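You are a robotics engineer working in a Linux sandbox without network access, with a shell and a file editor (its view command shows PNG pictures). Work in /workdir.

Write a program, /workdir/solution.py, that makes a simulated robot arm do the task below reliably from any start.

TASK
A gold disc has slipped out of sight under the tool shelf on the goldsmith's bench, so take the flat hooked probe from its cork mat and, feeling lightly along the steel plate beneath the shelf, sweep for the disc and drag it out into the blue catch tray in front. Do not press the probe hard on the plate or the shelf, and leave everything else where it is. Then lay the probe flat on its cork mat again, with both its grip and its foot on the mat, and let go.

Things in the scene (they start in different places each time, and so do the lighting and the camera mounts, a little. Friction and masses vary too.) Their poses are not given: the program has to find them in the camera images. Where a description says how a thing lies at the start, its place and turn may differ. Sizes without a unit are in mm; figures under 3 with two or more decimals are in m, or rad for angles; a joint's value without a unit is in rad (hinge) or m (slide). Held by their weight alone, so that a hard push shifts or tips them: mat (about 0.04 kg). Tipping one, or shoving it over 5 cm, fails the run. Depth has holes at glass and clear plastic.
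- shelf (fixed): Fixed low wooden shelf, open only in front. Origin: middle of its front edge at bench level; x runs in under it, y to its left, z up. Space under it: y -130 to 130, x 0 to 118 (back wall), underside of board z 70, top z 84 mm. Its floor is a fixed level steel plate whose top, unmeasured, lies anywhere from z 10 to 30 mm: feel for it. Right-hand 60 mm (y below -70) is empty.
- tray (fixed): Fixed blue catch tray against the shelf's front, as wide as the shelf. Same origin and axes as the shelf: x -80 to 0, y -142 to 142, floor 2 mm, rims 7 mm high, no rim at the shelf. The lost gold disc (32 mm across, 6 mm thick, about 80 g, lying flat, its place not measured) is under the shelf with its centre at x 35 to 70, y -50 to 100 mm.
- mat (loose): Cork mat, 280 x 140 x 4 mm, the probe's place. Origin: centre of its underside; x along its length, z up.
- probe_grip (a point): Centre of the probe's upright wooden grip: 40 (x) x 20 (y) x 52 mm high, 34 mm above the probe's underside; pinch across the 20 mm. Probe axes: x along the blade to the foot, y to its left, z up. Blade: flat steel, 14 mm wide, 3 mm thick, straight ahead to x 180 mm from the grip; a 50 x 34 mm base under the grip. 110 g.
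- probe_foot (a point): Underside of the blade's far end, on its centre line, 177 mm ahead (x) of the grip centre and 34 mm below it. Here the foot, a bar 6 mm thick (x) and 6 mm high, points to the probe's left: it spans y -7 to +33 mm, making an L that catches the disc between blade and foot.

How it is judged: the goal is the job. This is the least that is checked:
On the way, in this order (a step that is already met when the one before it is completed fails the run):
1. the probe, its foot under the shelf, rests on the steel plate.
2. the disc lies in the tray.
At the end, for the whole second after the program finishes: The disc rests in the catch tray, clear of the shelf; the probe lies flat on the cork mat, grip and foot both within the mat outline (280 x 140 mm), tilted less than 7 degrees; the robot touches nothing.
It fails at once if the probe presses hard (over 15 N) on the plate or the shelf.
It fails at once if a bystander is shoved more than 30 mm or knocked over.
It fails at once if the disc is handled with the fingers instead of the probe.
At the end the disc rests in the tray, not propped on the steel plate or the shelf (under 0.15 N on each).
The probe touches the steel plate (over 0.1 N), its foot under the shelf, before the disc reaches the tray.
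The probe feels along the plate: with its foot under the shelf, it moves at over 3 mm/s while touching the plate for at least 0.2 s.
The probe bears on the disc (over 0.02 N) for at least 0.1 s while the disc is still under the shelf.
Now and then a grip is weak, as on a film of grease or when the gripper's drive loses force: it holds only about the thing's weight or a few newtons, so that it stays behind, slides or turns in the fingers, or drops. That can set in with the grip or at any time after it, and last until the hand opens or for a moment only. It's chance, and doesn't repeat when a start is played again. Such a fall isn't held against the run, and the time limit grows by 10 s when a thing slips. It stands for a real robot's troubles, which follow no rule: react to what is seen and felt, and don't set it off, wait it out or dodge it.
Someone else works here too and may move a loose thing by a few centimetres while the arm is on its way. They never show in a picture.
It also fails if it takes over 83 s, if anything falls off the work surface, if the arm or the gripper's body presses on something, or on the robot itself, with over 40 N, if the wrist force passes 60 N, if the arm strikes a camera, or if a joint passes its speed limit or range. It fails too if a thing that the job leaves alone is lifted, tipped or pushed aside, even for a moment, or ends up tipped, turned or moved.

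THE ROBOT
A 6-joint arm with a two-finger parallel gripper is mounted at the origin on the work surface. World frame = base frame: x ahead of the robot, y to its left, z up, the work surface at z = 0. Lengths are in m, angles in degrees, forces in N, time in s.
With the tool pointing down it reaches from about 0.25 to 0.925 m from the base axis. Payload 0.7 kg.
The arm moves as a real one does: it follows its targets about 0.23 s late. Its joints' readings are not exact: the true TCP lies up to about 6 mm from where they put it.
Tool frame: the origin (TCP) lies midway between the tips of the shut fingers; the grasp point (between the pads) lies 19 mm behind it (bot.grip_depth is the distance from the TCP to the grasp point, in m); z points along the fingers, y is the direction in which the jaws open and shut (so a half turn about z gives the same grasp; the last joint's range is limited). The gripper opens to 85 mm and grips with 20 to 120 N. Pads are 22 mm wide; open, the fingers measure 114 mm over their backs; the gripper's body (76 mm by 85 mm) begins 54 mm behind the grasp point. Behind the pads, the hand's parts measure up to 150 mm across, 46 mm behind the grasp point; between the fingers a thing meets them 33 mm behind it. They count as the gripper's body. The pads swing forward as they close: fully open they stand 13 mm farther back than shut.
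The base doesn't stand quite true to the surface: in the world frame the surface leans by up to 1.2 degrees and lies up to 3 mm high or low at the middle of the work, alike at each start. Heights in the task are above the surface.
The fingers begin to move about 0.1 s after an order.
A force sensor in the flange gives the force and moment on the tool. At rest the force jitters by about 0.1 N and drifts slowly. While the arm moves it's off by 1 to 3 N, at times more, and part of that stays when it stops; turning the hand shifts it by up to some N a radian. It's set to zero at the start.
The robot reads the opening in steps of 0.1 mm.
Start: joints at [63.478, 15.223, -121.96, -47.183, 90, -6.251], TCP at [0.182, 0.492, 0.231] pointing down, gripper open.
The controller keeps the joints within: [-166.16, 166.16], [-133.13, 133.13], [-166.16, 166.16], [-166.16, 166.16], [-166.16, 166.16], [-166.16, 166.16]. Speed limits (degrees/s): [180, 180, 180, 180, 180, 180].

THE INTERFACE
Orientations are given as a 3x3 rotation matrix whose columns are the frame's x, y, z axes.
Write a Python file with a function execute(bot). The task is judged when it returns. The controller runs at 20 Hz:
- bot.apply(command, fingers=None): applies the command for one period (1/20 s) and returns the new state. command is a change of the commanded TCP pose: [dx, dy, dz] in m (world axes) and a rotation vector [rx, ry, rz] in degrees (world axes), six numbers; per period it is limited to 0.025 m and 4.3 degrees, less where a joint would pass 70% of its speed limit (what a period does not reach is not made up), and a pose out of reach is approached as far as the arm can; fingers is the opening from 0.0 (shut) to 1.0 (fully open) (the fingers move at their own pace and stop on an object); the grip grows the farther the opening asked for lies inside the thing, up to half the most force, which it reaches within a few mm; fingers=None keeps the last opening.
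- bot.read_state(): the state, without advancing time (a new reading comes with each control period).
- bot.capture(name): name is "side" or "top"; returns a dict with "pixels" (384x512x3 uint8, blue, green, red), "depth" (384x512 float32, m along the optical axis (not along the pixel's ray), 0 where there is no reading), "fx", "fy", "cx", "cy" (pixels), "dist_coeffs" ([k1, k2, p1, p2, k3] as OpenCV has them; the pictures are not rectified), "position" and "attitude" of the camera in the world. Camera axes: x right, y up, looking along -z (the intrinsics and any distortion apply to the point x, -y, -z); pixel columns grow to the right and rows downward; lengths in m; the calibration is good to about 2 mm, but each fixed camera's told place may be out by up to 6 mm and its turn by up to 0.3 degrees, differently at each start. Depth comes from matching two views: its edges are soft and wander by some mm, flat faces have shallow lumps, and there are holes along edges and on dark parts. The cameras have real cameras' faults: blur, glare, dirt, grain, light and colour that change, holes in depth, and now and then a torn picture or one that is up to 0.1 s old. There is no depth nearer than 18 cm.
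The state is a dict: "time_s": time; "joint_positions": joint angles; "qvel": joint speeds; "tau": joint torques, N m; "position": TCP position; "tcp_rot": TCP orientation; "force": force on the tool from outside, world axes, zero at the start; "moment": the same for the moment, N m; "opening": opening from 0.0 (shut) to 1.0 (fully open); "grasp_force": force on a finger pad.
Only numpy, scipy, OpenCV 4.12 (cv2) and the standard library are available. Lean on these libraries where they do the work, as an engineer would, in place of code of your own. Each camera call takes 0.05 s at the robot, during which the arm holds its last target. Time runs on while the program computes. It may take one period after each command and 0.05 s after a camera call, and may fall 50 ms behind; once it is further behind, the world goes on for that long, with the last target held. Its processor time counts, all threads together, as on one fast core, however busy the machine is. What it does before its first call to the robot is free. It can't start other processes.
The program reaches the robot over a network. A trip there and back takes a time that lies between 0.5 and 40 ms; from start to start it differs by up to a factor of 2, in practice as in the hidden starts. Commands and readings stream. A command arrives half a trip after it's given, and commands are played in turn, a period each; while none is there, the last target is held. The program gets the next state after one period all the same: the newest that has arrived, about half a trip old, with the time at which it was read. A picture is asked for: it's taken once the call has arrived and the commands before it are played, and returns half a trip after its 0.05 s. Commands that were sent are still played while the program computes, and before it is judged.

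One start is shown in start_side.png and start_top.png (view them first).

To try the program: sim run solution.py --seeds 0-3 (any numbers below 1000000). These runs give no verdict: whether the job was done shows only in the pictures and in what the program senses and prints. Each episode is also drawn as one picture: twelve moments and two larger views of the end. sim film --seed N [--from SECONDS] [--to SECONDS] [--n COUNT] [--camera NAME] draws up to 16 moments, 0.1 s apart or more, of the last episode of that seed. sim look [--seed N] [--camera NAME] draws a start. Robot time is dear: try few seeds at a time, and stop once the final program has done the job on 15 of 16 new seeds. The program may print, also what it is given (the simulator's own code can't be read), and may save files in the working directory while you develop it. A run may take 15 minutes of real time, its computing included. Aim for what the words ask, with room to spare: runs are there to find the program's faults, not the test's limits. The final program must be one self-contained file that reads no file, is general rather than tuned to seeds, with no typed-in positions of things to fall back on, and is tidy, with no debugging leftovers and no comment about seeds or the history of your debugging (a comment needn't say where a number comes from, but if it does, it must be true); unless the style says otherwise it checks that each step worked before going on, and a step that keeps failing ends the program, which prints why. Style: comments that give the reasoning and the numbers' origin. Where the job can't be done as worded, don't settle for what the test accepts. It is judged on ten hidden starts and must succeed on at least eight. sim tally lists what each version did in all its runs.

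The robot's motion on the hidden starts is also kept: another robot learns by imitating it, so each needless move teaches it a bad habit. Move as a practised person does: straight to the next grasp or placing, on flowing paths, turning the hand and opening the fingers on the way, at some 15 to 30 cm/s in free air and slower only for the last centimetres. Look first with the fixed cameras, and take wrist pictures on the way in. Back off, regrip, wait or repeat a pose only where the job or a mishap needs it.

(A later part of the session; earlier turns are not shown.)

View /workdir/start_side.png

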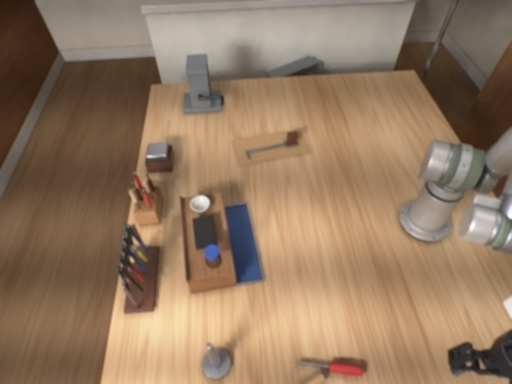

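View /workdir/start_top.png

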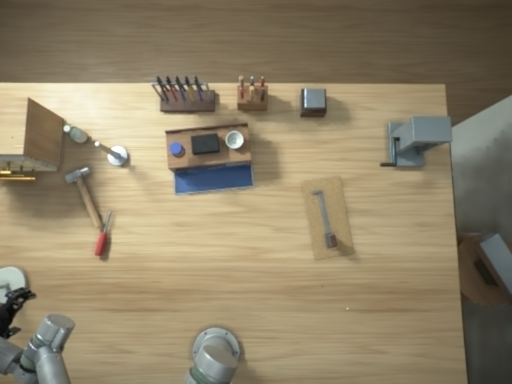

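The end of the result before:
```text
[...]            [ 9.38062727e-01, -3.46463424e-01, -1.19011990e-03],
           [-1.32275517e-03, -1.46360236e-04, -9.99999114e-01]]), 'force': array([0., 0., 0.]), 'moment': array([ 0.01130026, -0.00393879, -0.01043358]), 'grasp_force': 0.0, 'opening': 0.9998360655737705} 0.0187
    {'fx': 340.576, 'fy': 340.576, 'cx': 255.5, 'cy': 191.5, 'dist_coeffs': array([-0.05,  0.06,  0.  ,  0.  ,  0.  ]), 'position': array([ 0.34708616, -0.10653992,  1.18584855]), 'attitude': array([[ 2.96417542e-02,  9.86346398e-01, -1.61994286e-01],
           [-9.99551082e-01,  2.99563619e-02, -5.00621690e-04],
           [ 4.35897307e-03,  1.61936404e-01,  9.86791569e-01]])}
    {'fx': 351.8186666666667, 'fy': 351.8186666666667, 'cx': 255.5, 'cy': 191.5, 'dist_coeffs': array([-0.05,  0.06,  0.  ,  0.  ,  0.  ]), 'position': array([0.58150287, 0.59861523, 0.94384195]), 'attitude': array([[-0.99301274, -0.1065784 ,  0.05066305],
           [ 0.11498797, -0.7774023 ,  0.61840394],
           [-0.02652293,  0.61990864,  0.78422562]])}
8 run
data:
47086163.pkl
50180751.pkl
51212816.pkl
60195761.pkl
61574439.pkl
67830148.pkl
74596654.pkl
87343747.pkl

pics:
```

```bash
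cd /workdir; i=0; for k in 67830148 50180751 61574439 74596654 51212816 60195761 87343747 47086163; do mv data/$k.pkl data/s$i.pkl; i=$((i+1)); done
cat > v.py <<'E'
import numpy as np,cv2,pickle
D=[pickle.load(open(f'data/s{i}.pkl','rb')) for i in range(8)]
for n in('top','side'):
    im=[d[n][0]['pixels'] for d in D]+[D[0][n][1]['pixels']]
    cv2.imwrite(n+'.png',np.vstack([np.hstack(im[i:i+3]) for i in(0,3,6)]))
E
python3 v.py
```

View /workdir/top.png

View /workdir/side.png

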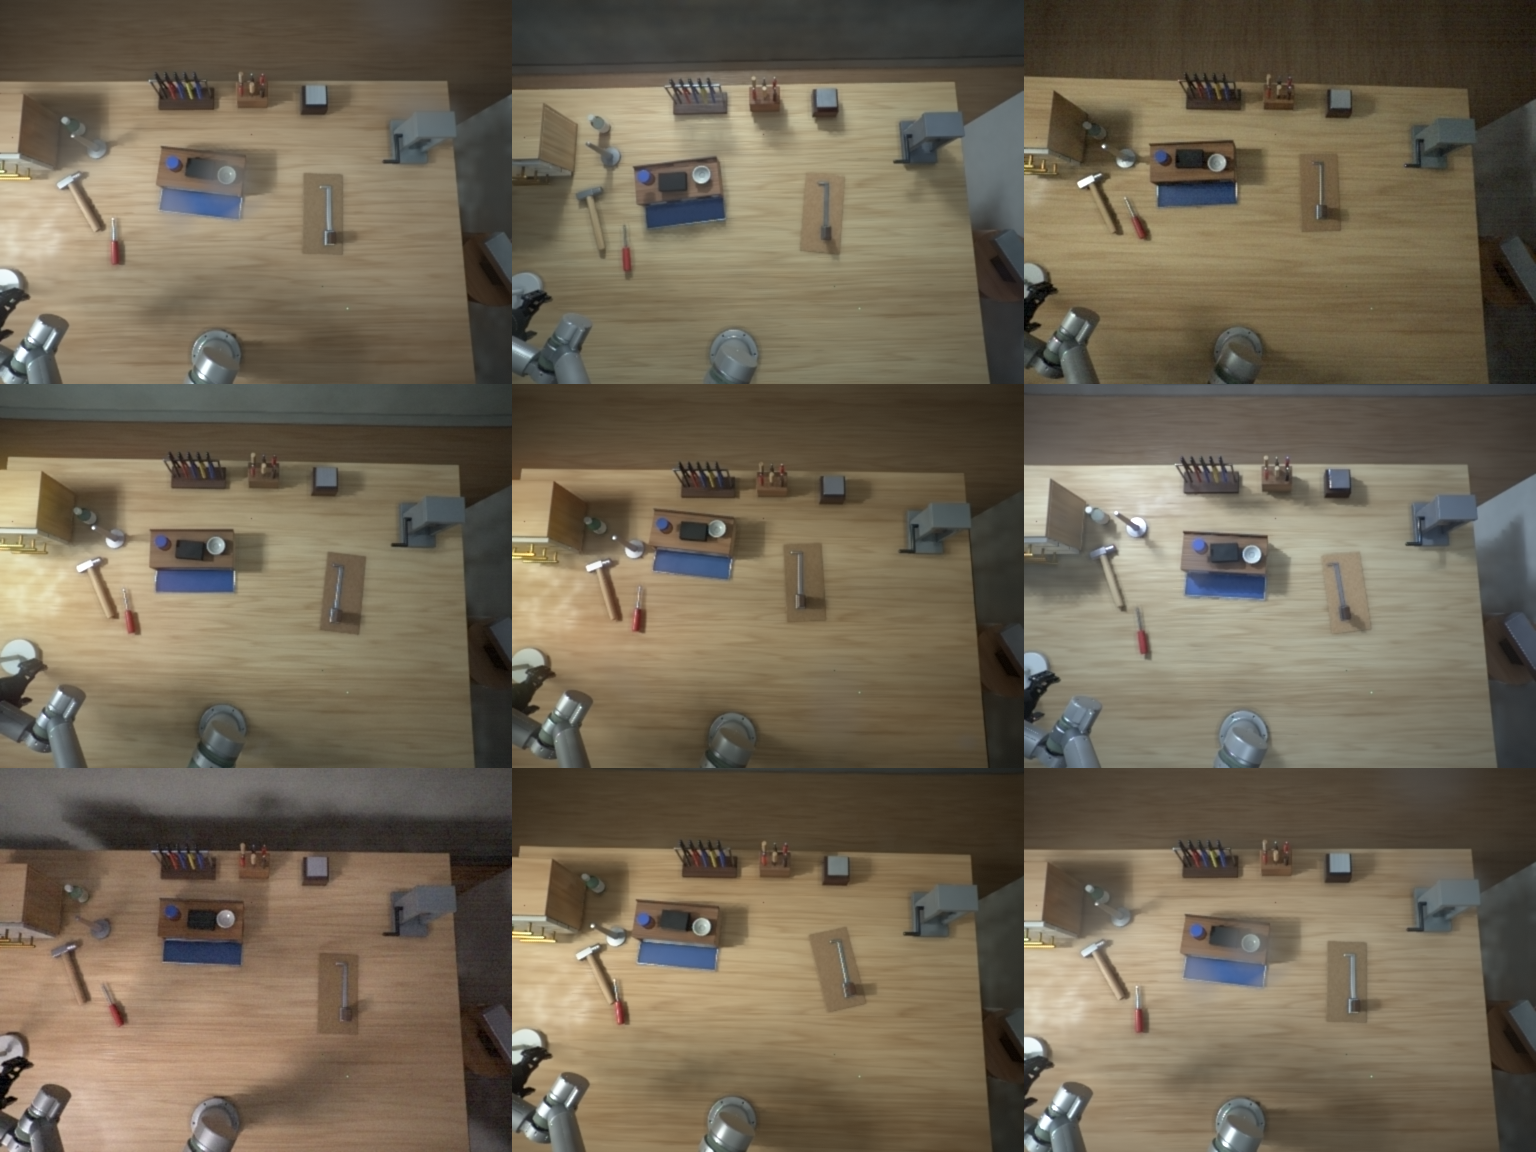

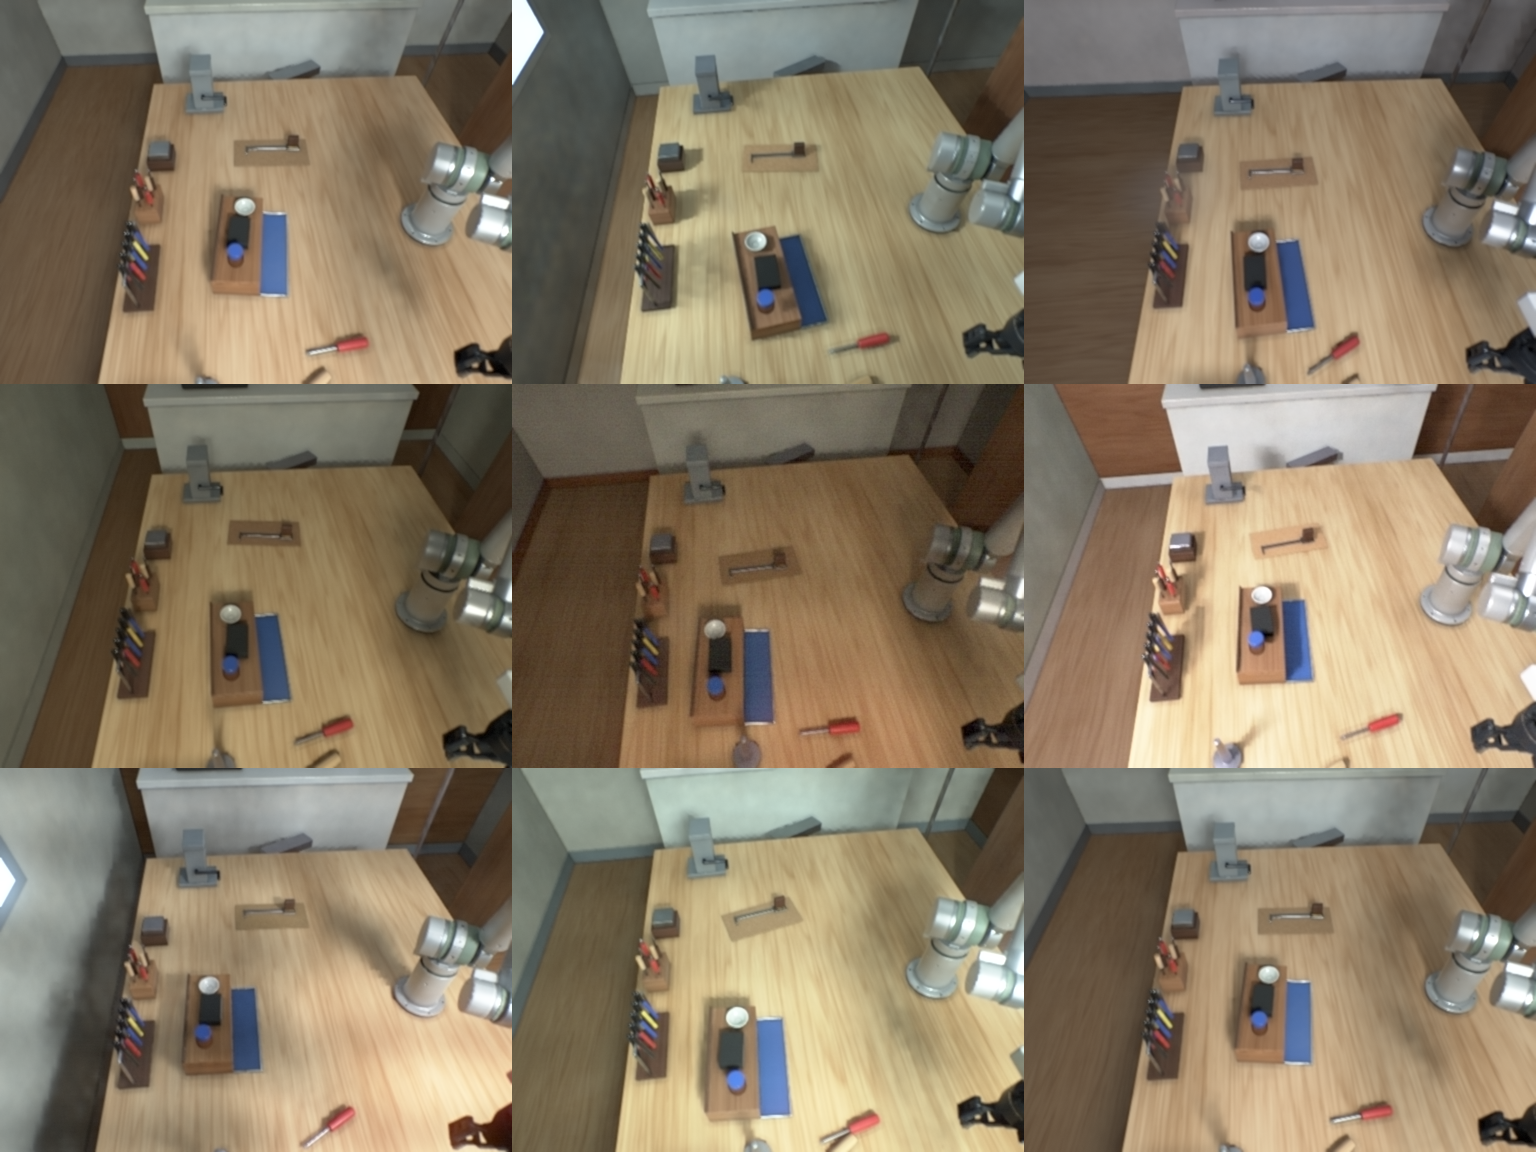

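```bash
cd /workdir; cat > v.py <<'E'
import numpy as np,cv2,pickle
D=[pickle.load(open(f'data/s{i}.pkl','rb')) for i in range(8)]
def K(c): return np.array([[c['fx'],0,c['cx']],[0,c['fy'],c['cy']],[0,0,1]])
def cloud(c,dep):
    u,v=np.meshgrid(np.arange(512.),np.arange(384.))
    n=cv2.undistortPoints(np.stack([u,v],-1).reshape(-1,1,2),K(c),c['dist_coeffs']).reshape(384,512,2)
    r=np.dstack([n[...,0],-n[...,1],-np.ones((384,512))])@c['attitude'].T
    return c['position']+r*dep[...,None]
def proj(c,P):
    q=(P-c['position'])@c['attitude']; x=q[...,0]/-q[...,2]; y=q[...,1]/q[...,2]
    r=x*x+y*y;k=1-.05*r+.06*r*r
    return (c['fx']*x*k+c['cx']).astype('f4'),(c['fy']*y*k+c['cy']).astype('f4')
rows=[]
for i,d in enumerate(D):
    row=[]
    for n in('top','side'):
        c=d[n][0]
        z=np.array([f['depth'] for f in d[n]]);z[z==0]=np.nan
        dep=np.nanmedian(z,0); P=cloud(c,dep)
        Q=P.reshape(-1,3);Q=Q[(Q[:,0]>.15)&(Q[:,0]<.8)&(abs(Q[:,1]+.1)<.55)&(abs(Q[:,2])<.03)]
        m=np.ones(len(Q),bool)
        for t in(.01,.005,.004,.004):
            A=np.c_[Q[:,:2],np.ones(len(Q))];pl=np.linalg.lstsq(A[m],Q[m,2],rcond=None)[0];e=Q[:,2]-A@pl;m=abs(e)<t
        print(i,n,np.degrees(pl[:2]).round(2),(pl@[.5,-.1,1]*1e3).round(1),e[m].std()*1e3,np.nanmedian(np.nanstd(z,0))*1e3)
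        X,Y=np.meshgrid(np.arange(.8,.3,-.002),np.arange(.3,-.55,-.002),indexing='ij')
        u,v=proj(c,np.dstack([X,Y,pl[0]*X+pl[1]*Y+pl[2]]))
        H=P[...,2]-(P[...,0]*pl[0]+P[...,1]*pl[1]+pl[2])
        im=np.median([f['pixels'] for f in d[n]],0).astype('u1')
        h=cv2.remap(H.astype('f4'),u,v,cv2.INTER_NEAREST)
        g=cv2.applyColorMap((np.sqrt(np.clip(np.nan_to_num(h)+.005,0,.1)/.1)*255).astype('u1'),cv2.COLORMAP_TURBO);g[np.isnan(h)]=0
        row+=[cv2.remap(im,u,v,cv2.INTER_CUBIC),g]
    rows.append(np.hstack(row))
cv2.imwrite('a.png',np.vstack(rows[:6]))
E
python3 -W ignore v.py
```

View /workdir/a.png

```text
0 top [ 0.39 -0.89] -2.5 1.7407765854409774 2.4284205
0 side [ 0.14 -0.83] -6.5 1.7310556458222 3.3587766
1 top [ 0.33 -0.65] -6.7 1.7948295260948275 2.496925
1 side [ 0.24 -1.  ] -2.6 1.7450861654787364 3.1845183
2 top [ 0.58 -0.94] -4.3 1.8062920222682133 2.5245156
2 side [ 0.66 -0.83] -3.1 1.8010074675937697 3.5403423
3 top [ 0.35 -1.14] 1.9 1.7924029043927834 2.4545515
3 side [ 0.44 -1.27] 1.5 1.7266545416168115 3.347587
4 top [ 0.32 -0.95] -9.7 1.796325732662762 2.53546
4 side [ 0.32 -0.8 ] -5.2 1.7602894779653617 3.435512
5 top [ 0.4  -0.94] 2.3 1.7704786427841037 2.4482286
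5 side [ 0.46 -0.82] -0.5 1.7476133965635767 3.4620116
6 top [ 0.45 -1.22] -4.3 1.7535972546473038 2.4031253
6 side [ 0.62 -1.04] 1.6 1.7710324125411303 2.9723952
7 top [ 0.58 -0.98] -2.2 1.754048980268807 2.42434
7 side [ 0.44 -0.96] 0.5 1.7373382295698347 3.2485874
```

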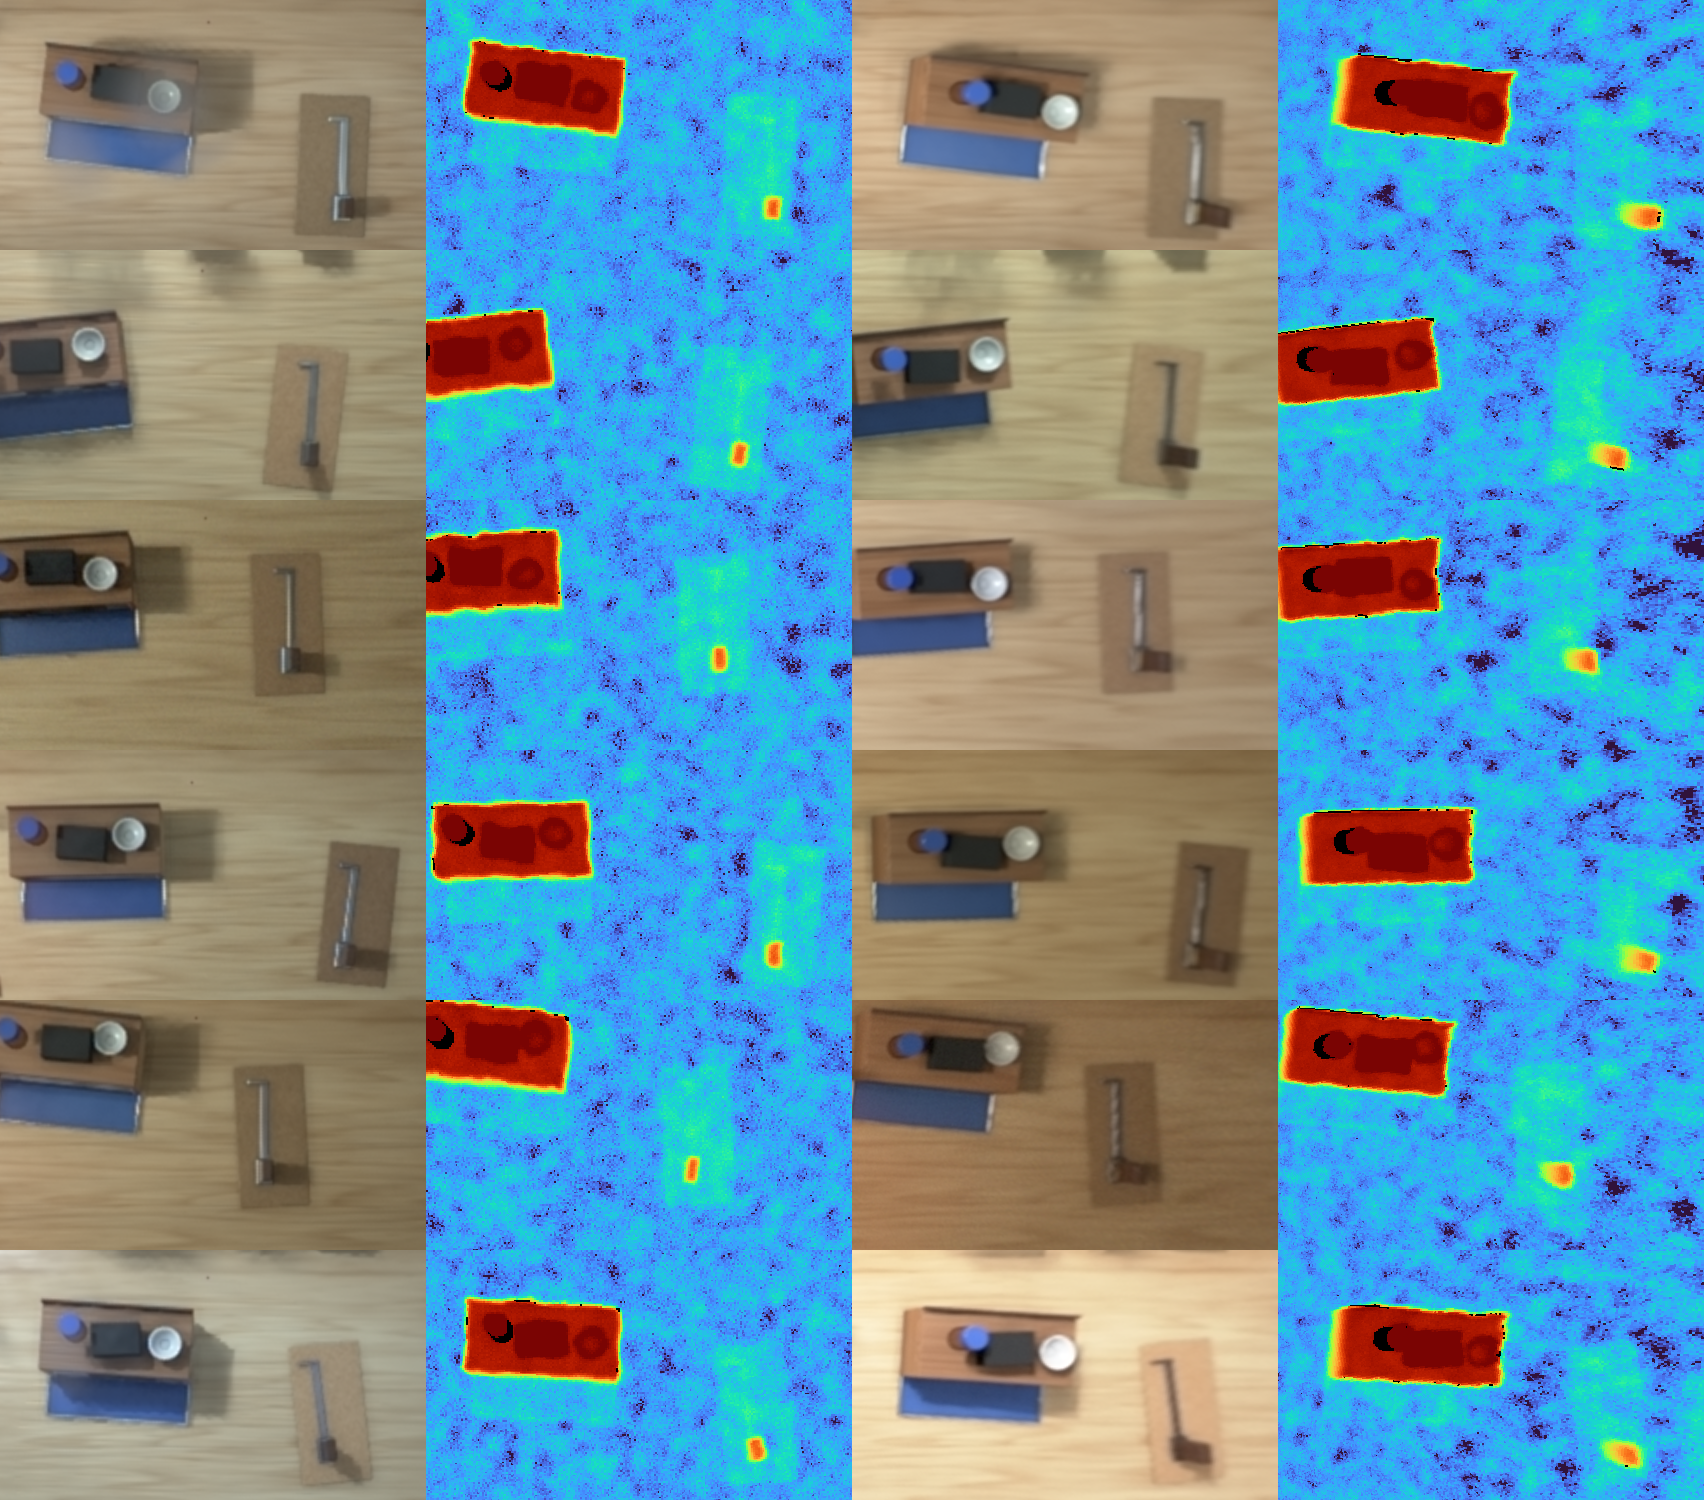

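```bash
cd /workdir; cat > v2.py <<'E'
import numpy as np,cv2,pickle
rows=[]
for i,n,(x,y) in((0,'top',(145,140)),(5,'top',(145,140)),(6,'top',(150,150)),(4,'side',(140,150)),(5,'side',(160,130))):
    d=pickle.load(open(f'data/s{i}.pkl','rb'))
    im=d[n][0]['pixels'][y:y+120,x:x+215]
    f=im.astype('f4')+4
    g=np.log(f[...,0]/f[...,2]); h=np.log(f[...,1]/f[...,2])
    t=lambda a:cv2.cvtColor(np.clip(a,0,255).astype('u1'),cv2.COLOR_GRAY2BGR)
    rows.append(cv2.resize(np.hstack([im,t((g-np.median(g))*300+80),t((h-np.median(h))*700+128)]),None,fx=2.8,fy=2.8,interpolation=cv2.INTER_CUBIC))
cv2.imwrite('a.png',np.vstack(rows))
E
python3 v2.py; python3 -c "import scipy;print(scipy.__version__)"
```

View /workdir/a.png

```text
1.16.1
```

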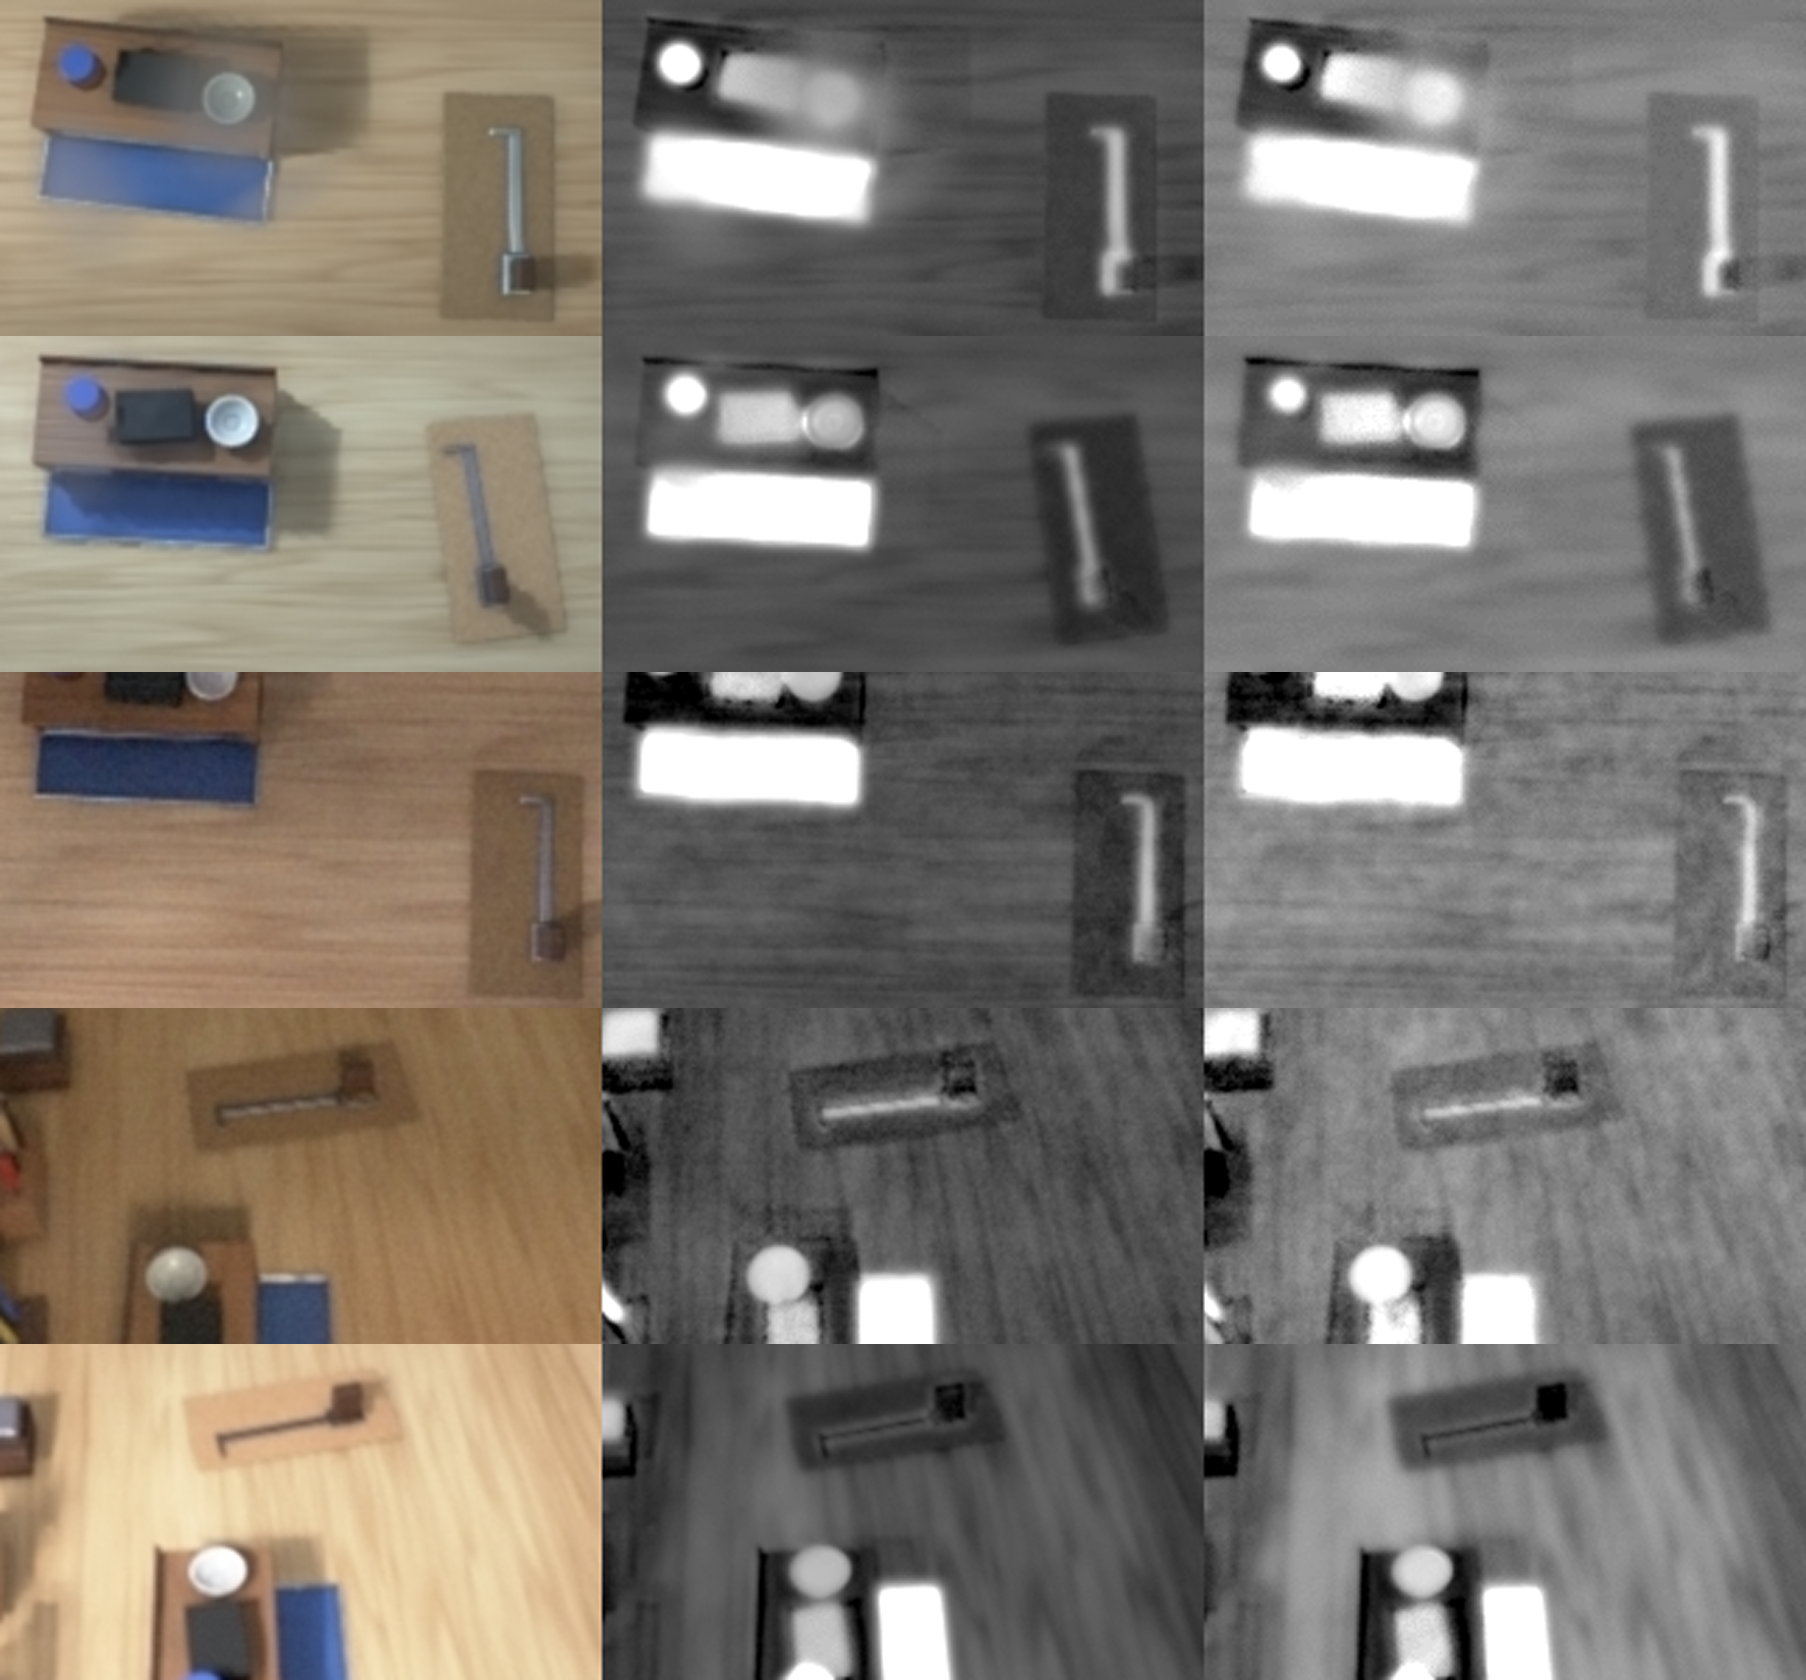

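```bash
cd /workdir; cat > p1.py <<'E'
"""Fish a lost disc out from under a shelf with a hooked probe, then put the probe back.

Lengths are in m and angles in degrees. Everything is planned in the bench frame: the world
frame, tilted and lifted so that the measured work surface is z = 0. A pose is a 4x4 matrix,
or the six numbers x, y, z, yaw, pitch, roll (positive pitch is nose down).
"""
import cv2
import numpy as np
from scipy import ndimage, optimize
from scipy.spatial.transform import Rotation

cv2.setNumThreads(1)

# Sizes from the task description. The probe's origin is on its underside, below the grip.
FOOT_X = 0.177
GRIP_TOP = 0.060
GRIP_WIDTH = 0.020
MAT_LENGTH, MAT_WIDTH, MAT_TOP = 0.280, 0.140, 0.004
TRAY_DEPTH, TRAY_HALF_WIDTH, TRAY_FLOOR, TRAY_RIM = 0.080, 0.142, 0.002, 0.007
PLATE_LOWEST, PLATE_HIGHEST = 0.010, 0.030
DISC_RADIUS, DISC_THICKNESS = 0.016, 0.006
JAW_SPAN = 0.085
PERIOD = 0.05


class Failure(Exception):
    """The job cannot go on."""


class Slip(Exception):
    """The probe is not held as it should be and has to be gripped anew."""


# ---------------------------------------------------------------- geometry

def matrices(six):
    six = np.asarray(six, float)
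    out = np.zeros(six.shape[:-1] + (4, 4))
    out[..., :3, :3] = Rotation.from_euler("ZYX", six[..., 3:], degrees=True).as_matrix()
    out[..., :3, 3] = six[..., :3]
    out[..., 3, 3] = 1
    return out


def pose(x=0, y=0, z=0, yaw=0, pitch=0, roll=0):
    return matrices([x, y, z, yaw, pitch, roll])


def numbers(frame):
    return np.r_[frame[:3, 3], Rotation.from_matrix(frame[:3, :3]).as_euler("ZYX", degrees=True)]


def transform(frames, points):
    return np.asarray(points) @ np.swapaxes(frames[..., :3, :3], -1, -2) + frames[..., None, :3, 3]


def within(frame, other):
    """The six numbers of `other` in the axes of `frame`."""
    return numbers(np.linalg.solve(frame, other))


def best_pose(score, guess, spans, steps):
    """Search a grid of +-spans about `guess` (in its own axes), then polish the best pose."""
    steps = np.asarray(steps, float)
    free = np.asarray(spans) > 0
    counts = np.round(np.asarray(spans)[free] / steps[free])

    def frames(cells):
        six = np.zeros((len(cells), 6))
        six[:, free] = cells * steps[free]
        return guess @ matrices(six)

    grid = np.stack(np.meshgrid(*[np.arange(-n, n + 1) for n in counts]), -1).reshape(-1, len(counts))
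    start = grid[np.argmax(score(frames(grid)))]
    simplex = np.vstack([start, start + 0.6 * np.eye(len(start))])
    result = optimize.minimize(lambda cell: -score(frames(cell[None]))[0], start, method="Nelder-Mead",
                               options={"initial_simplex": simplex, "xatol": 0.05, "maxfev": 120})
    return frames(result.x[None])[0], -result.fun


# ---------------------------------------------------------------- seeing

class View:
    """What one camera shows: the median of a few shots, which drops grain and torn pictures."""

    def __init__(self, shots, to_bench=np.eye(4)):
        shot = shots[0]
        self.shots = shots
        self.intrinsics = np.array([[shot["fx"], 0, shot["cx"]], [0, shot["fy"], shot["cy"]], [0, 0, 1]])
        self.distortion = np.asarray(shot["dist_coeffs"], float)
        told = pose(*shot["position"])
        told[:3, :3] = np.asarray(shot["attitude"]) * [1, -1, -1]  # OpenCV's camera axes
        self.frame = to_bench @ told
        pixels = median([s["pixels"] for s in shots]).astype(np.float32)
        # Brightness, blue against red, green against both. Colour counts more: shadows keep it.
        mix = np.array([[1 / 3, 1 / 3, 1 / 3], [1.5, 0, -1.5], [-1, 2, -1]])
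        self.colour = cv2.GaussianBlur(cv2.transform(pixels, mix / np.median(pixels[::8, ::8])), (0, 0), 0.6)

    def sample(self, points):
        """Colours at an (n, m, 3) array of points. Radial distortion is all these lenses have."""
        local = ((points - self.frame[:3, 3]) @ self.frame[:3, :3]).astype(np.float32)
        x, y = local[..., 0] / local[..., 2], local[..., 1] / local[..., 2]
        k1, k2, _, _, k3 = self.distortion.tolist()
        (fx, _, cx), (_, fy, cy), _ = self.intrinsics.tolist()
        r2 = x * x + y * y
        gain = 1 + r2 * (k1 + r2 * (k2 + r2 * k3))
        return cv2.remap(self.colour, fx * gain * x + cx, fy * gain * y + cy, cv2.INTER_LINEAR,
                         borderMode=cv2.BORDER_REPLICATE)

    def cloud(self):
        """The point that each pixel shows, NaN where there is no depth."""
        depth = median([s["depth"] for s in self.shots])
        rows, columns = depth.shape
        pixels = np.dstack(np.meshgrid(np.arange(columns), np.arange(rows))).astype(np.float32)
        rays = cv2.undistortPoints(pixels.reshape(-1, 1, 2), self.intrinsics, self.distortion)
        rays = np.dstack([rays.reshape(rows, columns, 2), np.ones_like(depth)])
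        return cv2.transform(rays * np.where(depth > 0, depth, np.nan)[..., None], self.frame[:3])


def median(images):
    """Median of one or three images."""
    if len(images) == 1:
        return images[0]
    a, b, c = images
    return np.maximum(np.minimum(a, b), np.minimum(np.maximum(a, b), c))


def in_reach(points):
    radius = np.hypot(points[..., 0], points[..., 1])
    return (points[..., 0] > 0) & (radius > 0.2) & (radius < 0.925)


def surface_frame(view):
    """The frame of the work surface as this camera sees it."""
    points = view.cloud()[::3, ::3].reshape(-1, 3).astype(float)
    points = points[in_reach(points) & (np.abs(points[:, 2]) < 0.035)]
    design = np.c_[points[:, :2], np.ones(len(points))]
    keep = np.ones(len(points), bool)
    for tolerance in (0.010, 0.005, 0.004, 0.004):
        plane = np.linalg.lstsq(design[keep], points[keep, 2], rcond=None)[0]
        keep = np.abs(design @ plane - points[:, 2]) < tolerance
    return pose(z=plane[2], pitch=-np.degrees(plane[0]), roll=np.degrees(plane[1]))


def outline_score(view, corners, weights=1.0):
    """Scores poses by the colour step across the sides of an outline. The step is averaged
    along stretches of a side before its size is taken, so that wood grain cancels."""
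    inner, outer = [], []
    for a, b in zip(np.array(corners[:-1]), np.array(corners[1:])):
        length = np.linalg.norm(b - a)
        line = a + np.linspace(0.06, 0.94, 6 * round(length / 0.07))[:, None] * (b - a)
        across = 0.004 * np.cross(b - a, [0, 0, 1]) / length  # about a pixel
        inner.append(line - across)
        outer.append(line + across)
    points = np.vstack(inner + outer)

    def score(frames):
        colours = view.sample(transform(frames, points)).reshape(len(frames), 2, -1, 6, 3)
        step = (colours[:, 0] - colours[:, 1]).mean(2) * weights
        return np.sqrt(np.linalg.norm(step, axis=-1)).mean(1)
    return score


def blade_score(views, first=0.045, last=0.168, foot=True):
    """Scores probe poses by how far blade and foot differ from what lies on both sides of them.
    That holds for bright or dark steel, and over cork, wood or the tray."""
    line = np.linspace([first, 0, 0.003], [last, 0, 0.003], 12)
    across = np.tile([0, 0.014, 0], (12, 1))
    if foot:
        line = np.vstack([line, np.linspace([FOOT_X, 0.013, 0.005], [FOOT_X, 0.030, 0.005], 4)])
        across = np.vstack([across, np.tile([0.009, 0, 0], (4, 1))])
    points = np.vstack([line, line - across, line + across])

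    def score(frames):
        total, placed = 0, transform(frames, points)
        for view in views:
            middle, left, right = np.split(view.sample(placed), 3, axis=1)
            ridge = np.einsum("ijk,ijk->ij", middle - left, middle - right)
            total += (np.maximum(ridge, 0) ** 0.25).mean(1)  # the root keeps a glint from winning
        return total / len(views)
    return score


def find_shelf(view):
    """The shelf's frame, from the tray: the largest blue patch at bench level."""
    cloud = view.cloud()
    level = in_reach(cloud) & (np.abs(cloud[..., 2]) < 0.02)
    labels, count = ndimage.label(level & (view.colour[..., 1] > 0.15))
    if count == 0:
        raise Failure("no blue tray in sight")
    patch = cloud[labels == 1 + np.argmax(np.bincount(labels.ravel())[1:])]
    centre, size, angle = cv2.minAreaRect(np.ascontiguousarray(patch[:, :2]))
    angle += 90 * (size[0] > size[1])
    high = cloud[np.abs(cloud[..., 2] - 0.084) < 0.01]  # at the height of the shelf's top

    def board_points(frame):
        return np.sum(np.linalg.norm(high - transform(frame, [[0.06, 0, 0.084]]), axis=1) < 0.1)

    guess = max((pose(*centre, yaw=angle + turn) @ pose(x=TRAY_DEPTH / 2) for turn in (0, 180)), key=board_points)
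    x, y, z = -TRAY_DEPTH, TRAY_HALF_WIDTH, 0.7 * TRAY_RIM
    rim = outline_score(view, [(0, y, z), (x, y, z), (x, -y, z), (0, -y, z)], weights=[0, 1, 0])
    return best_pose(rim, guess, [0.016, 0.028, 0, 4, 0, 0], [0.004, 0.004, 1, 2, 1, 1])[0]


def find_mat(view, guess):
    """The mat's frame, within some centimetres of a guess."""
    x, y = MAT_LENGTH / 2, MAT_WIDTH / 2
    edge = outline_score(view, [(a * x, b * y, MAT_TOP) for a, b in ((1, 1), (-1, 1), (-1, -1), (1, -1), (1, 1))])
    return best_pose(edge, guess, [0.05, 0.05, 0, 15, 0, 0], [0.006, 0.006, 1, 3, 1, 1])


def grip_candidates(view):
    """Tops of free-standing things that are about as big and as high as the probe's grip."""
    cloud = view.cloud()
    labels, _ = ndimage.label(in_reach(cloud) & (cloud[..., 2] > 0.03))
    for index, box in enumerate(ndimage.find_objects(labels), 1):
        points = cloud[box][labels[box] == index]
        height = np.percentile(points[:, 2], 90)
        top = points[points[:, 2] > height - 0.012]
        if len(points) > 20 and 0.04 < height < 0.09 and np.ptp(top[:, :2], axis=0).max() < 0.07:
            yield np.r_[top[:, :2].mean(0), height]


def find_probe(view):
    """The probe lying on the mat: the grip-like thing that has a blade and foot leading from it."""
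    score = blade_score([view])
    found = [best_pose(score, pose(x, y, MAT_TOP), [0, 0, 0, 180, 0, 0], [1, 1, 1, 1, 1, 1])
             for x, y, _ in grip_candidates(view)]
    found = [best_pose(score, frame, [0.009, 0.006, 0, 3, 0, 0], [0.003, 0.003, 1, 1, 1, 1]) for frame, _ in found]
    return sorted(found, key=lambda f: -f[1])
E
cat > t1.py <<'E'
from p1 import *
import pickle,time
np.set_printoptions(precision=1,suppress=True,linewidth=200)
N=lambda f:(numbers(f)*[1e3,1e3,1e3,1,1,1])[[0,1,3]]
rows=[]
for i in range(8):
    d=pickle.load(open(f'data/s{i}.pkl','rb'));row=[]
    for n in('top','side'):
        t=time.process_time()
        v=View(d[n][:3]); v.frame=np.linalg.inv(surface_frame(v))@v.frame
        s=find_shelf(v)
        if n=='top': f=find_probe(v);p=f[0][0];s0=s;p0=p;print([c*1e3 for c in grip_candidates(v)])
        else: f=[best_pose(blade_score([v]),pose(*(s-s0)[:3,3])@p,[.012,.012,0,2,0,0],[.003,.003,1,1,1,1])];p=f[0][0]
        m,ms=find_mat(v,p@pose(.078,0,-.004))
        print(i,n,N(s),N(p),['%.2f'%x[1] for x in f],N(np.linalg.inv(m)@p),'%.2f t%.2f'%(ms,time.process_time()-t))
        if n=='side':print('   diff',N(s)-N(s0),N(p)-N(p0))
        v.colour=median([c['pixels'] for c in d[n][:3]])
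        for fr,z,x0,x1,w,polys in((s,.005,.15,-.15,.16,[[(0,.142),(-.08,.142),(-.08,-.142),(0,-.142)]]),(p,.003,.23,-.07,.1,[[(.025,.007),(.174,.007),(.174,.033),(.18,.033),(.18,-.007),(.025,-.007)],transform(np.linalg.inv(p)@m,[(.14,.07,0),(-.14,.07,0),(-.14,-.07,0),(.14,-.07,0)])[:,:2]])):
            X,Y=np.meshgrid(x0-np.arange(300)*.001,w-np.arange(int(w*2000))*.001,indexing='ij')
            im=v.sample(transform(fr,np.dstack([X,Y,X*0+z])))
            for q in polys: cv2.polylines(im,[np.round([((w-b)*1e3,(x0-a)*1e3) for a,b in q]).astype('i4')],True,(0,255,0))
            row.append(im)
    rows.append(np.hstack(row))
cv2.imwrite('a.png',cv2.resize(np.hstack([np.vstack(rows[:4]),np.vstack(rows[4:])]),None,fx=.8,fy=.8,interpolation=cv2.INTER_AREA))
E
OMP_NUM_THREADS=1 python3 t1.py
```

View /workdir/a.png

```text
[array([900.9,  35.1,  80. ], dtype=float32), array([883.8, 154.2,  73.6], dtype=float32), array([ 657.4, -600.9,   86.3], dtype=float32), array([ 384. , -382.3,   58.8], dtype=float32)]
0 top [546.1  58.5  -6.6] [ 382.5 -378.7   -2.1] ['0.70', '0.41', '0.38', '0.30'] [-86.8 -17.    0. ] 0.43 t0.18
0 side [538.   57.1  -6.5] [ 375.9 -373.2   -4. ] ['0.51'] [-88.8 -16.8  -1.4] 0.34 t0.08
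   diff [-8.  -1.4  0.1] [-6.5  5.5 -1.9]
[array([784.1, 472.6,  44.9], dtype=float32), array([ 391.5, -316.2,   58.6], dtype=float32)]
1 top [512.9 184.1   5.8] [ 387.6 -316.3   -3.7] ['0.61', '0.23'] [-73.4 -15.8   3.1] 0.36 t0.13
1 side [517.7 175.1   6. ] [ 394.6 -324.5   -2.8] ['0.54'] [-71.1 -19.9   3.4] 0.32 t0.07
   diff [ 4.8 -9.   0.3] [ 7.  -8.1  0.8]
[array([905.5,  33.6,  73.3], dtype=float32), array([737.6, 511.6,  46.7], dtype=float32), array([ 661.2, -598.6,   87.3], dtype=float32), array([ 477.8, -278.5,   58.5], dtype=float32), array([230.9, 660.5,  64.8], dtype=float32)]
2 top [574.1 170.4   3.7] [221.2 687.4  89.6] ['0.70', '0.65', '0.41', '0.38', '0.28'] [-131.5   18.7   -0.1] 0.54 t0.15
2 side [577.1 172.4   3.9] [240.7 696.5  89.6] ['0.19'] [-83.7  22.6  15. ] 0.22 t0.07
   diff [3.1 2.  0.1] [19.5  9.1  0. ]
[array([899.5,  29.1,  76.2], dtype=float32), array([875.3, 118.4,  71.4], dtype=float32), array([ 846.9, -333.8,   75.5], dtype=float32), array([717. , 488.4,  45.7], dtype=float32), array([ 390.4, -382.7,   58.8], dtype=float32), array([218.1, 713.7,  88.8], dtype=float32)]
3 top [541.1 114.7   1.3] [ 387.9 -379.7   -8.6] ['0.61', '0.55', '0.40', '0.37', '0.32', '0.21'] [-86.8  26.1  -2.7] 0.51 t0.16
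3 side [541.8 118.7   1.1] [ 388.4 -366.3  -11.2] ['0.44'] [-87.4  30.7  -5.2] 0.43 t0.08
   diff [ 0.7  4.  -0.1] [ 0.6 13.3 -2.7]
[array([895.4,  34.8,  58.2], dtype=float32), array([713.9, 497.3,  46.4], dtype=float32), array([ 456.5, -226.6,   58. ], dtype=float32), array([221. , 718.5,  77.7], dtype=float32)]
4 top [626.5 161.1  -6.1] [210.2 737.5  89.4] ['0.66', '0.60', '0.58', '0.45'] [-81.   21.   -2.1] 0.39 t0.15
4 side [628.1 162.   -5.6] [221.1 726.3  87.8] ['0.05'] [-21.7  27.9  13.9] 0.20 t0.08
   diff [1.6 0.8 0.4] [ 10.9 -11.1  -1.6]
[array([736.2, 487.2,  48.2], dtype=float32), array([ 401.3, -348.8,   58.4], dtype=float32)]
5 top [542.   61.2  -3.7] [ 396.6 -350.1    7. ] ['0.57', '0.35'] [-74.2  19.7   0.9] 0.33 t0.13
5 side [544.1  63.3  -3.5] [ 403.4 -349.     8.2] ['0.57'] [-73.5   6.7   3.9] 0.28 t0.08
   diff [2.2 2.  0.2] [6.8 1.1 1.2]
[array([876.1, 121.6,  82.2], dtype=float32), array([872. ,  92.5,  71.3], dtype=float32), array([762.5, 486.3,  46.4], dtype=float32), array([ 649.5, -601.7,   87.4], dtype=float32), array([ 358.8, -442.9,   57.4], dtype=float32), array([214.7, 713. ,  43.9], dtype=float32)]
6 top [611.8  56.6  -1.8] [209.  724.1  89.6] ['0.65', '0.58', '0.40', '0.33', '0.24', '0.24'] [-67.7   6.6   1.2] 0.55 t0.17
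6 side [615.8  63.8  -1.6] [207.  728.4  91.6] ['0.00'] [-38.3  45.3  10.6] 0.19 t0.08
   diff [4.  7.2 0.2] [-2.   4.3  2. ]
[array([882.4, 123.7,  82.2], dtype=float32), array([874.6, 182.8,  78.2], dtype=float32), array([874. ,  93. ,  79.5], dtype=float32), array([ 847.2, -335.2,   75.4], dtype=float32), array([ 654.1, -599.6,   87. ], dtype=float32), array([ 441.9, -385.3,   59.3], dtype=float32)]
7 top [587.4 212.9  -3.3] [ 442.5 -384.5   10.8] ['0.63', '0.45', '0.36', '0.35', '0.29', '0.16'] [-80.  -14.6  -3.6] 0.44 t0.16
7 side [591.5 218.   -3.5] [ 447.7 -386.7   11. ] ['0.42'] [-82.2 -28.   -2.9] 0.35 t0.08
   diff [ 4.1  5.1 -0.2] [ 5.2 -2.2  0.2]
```

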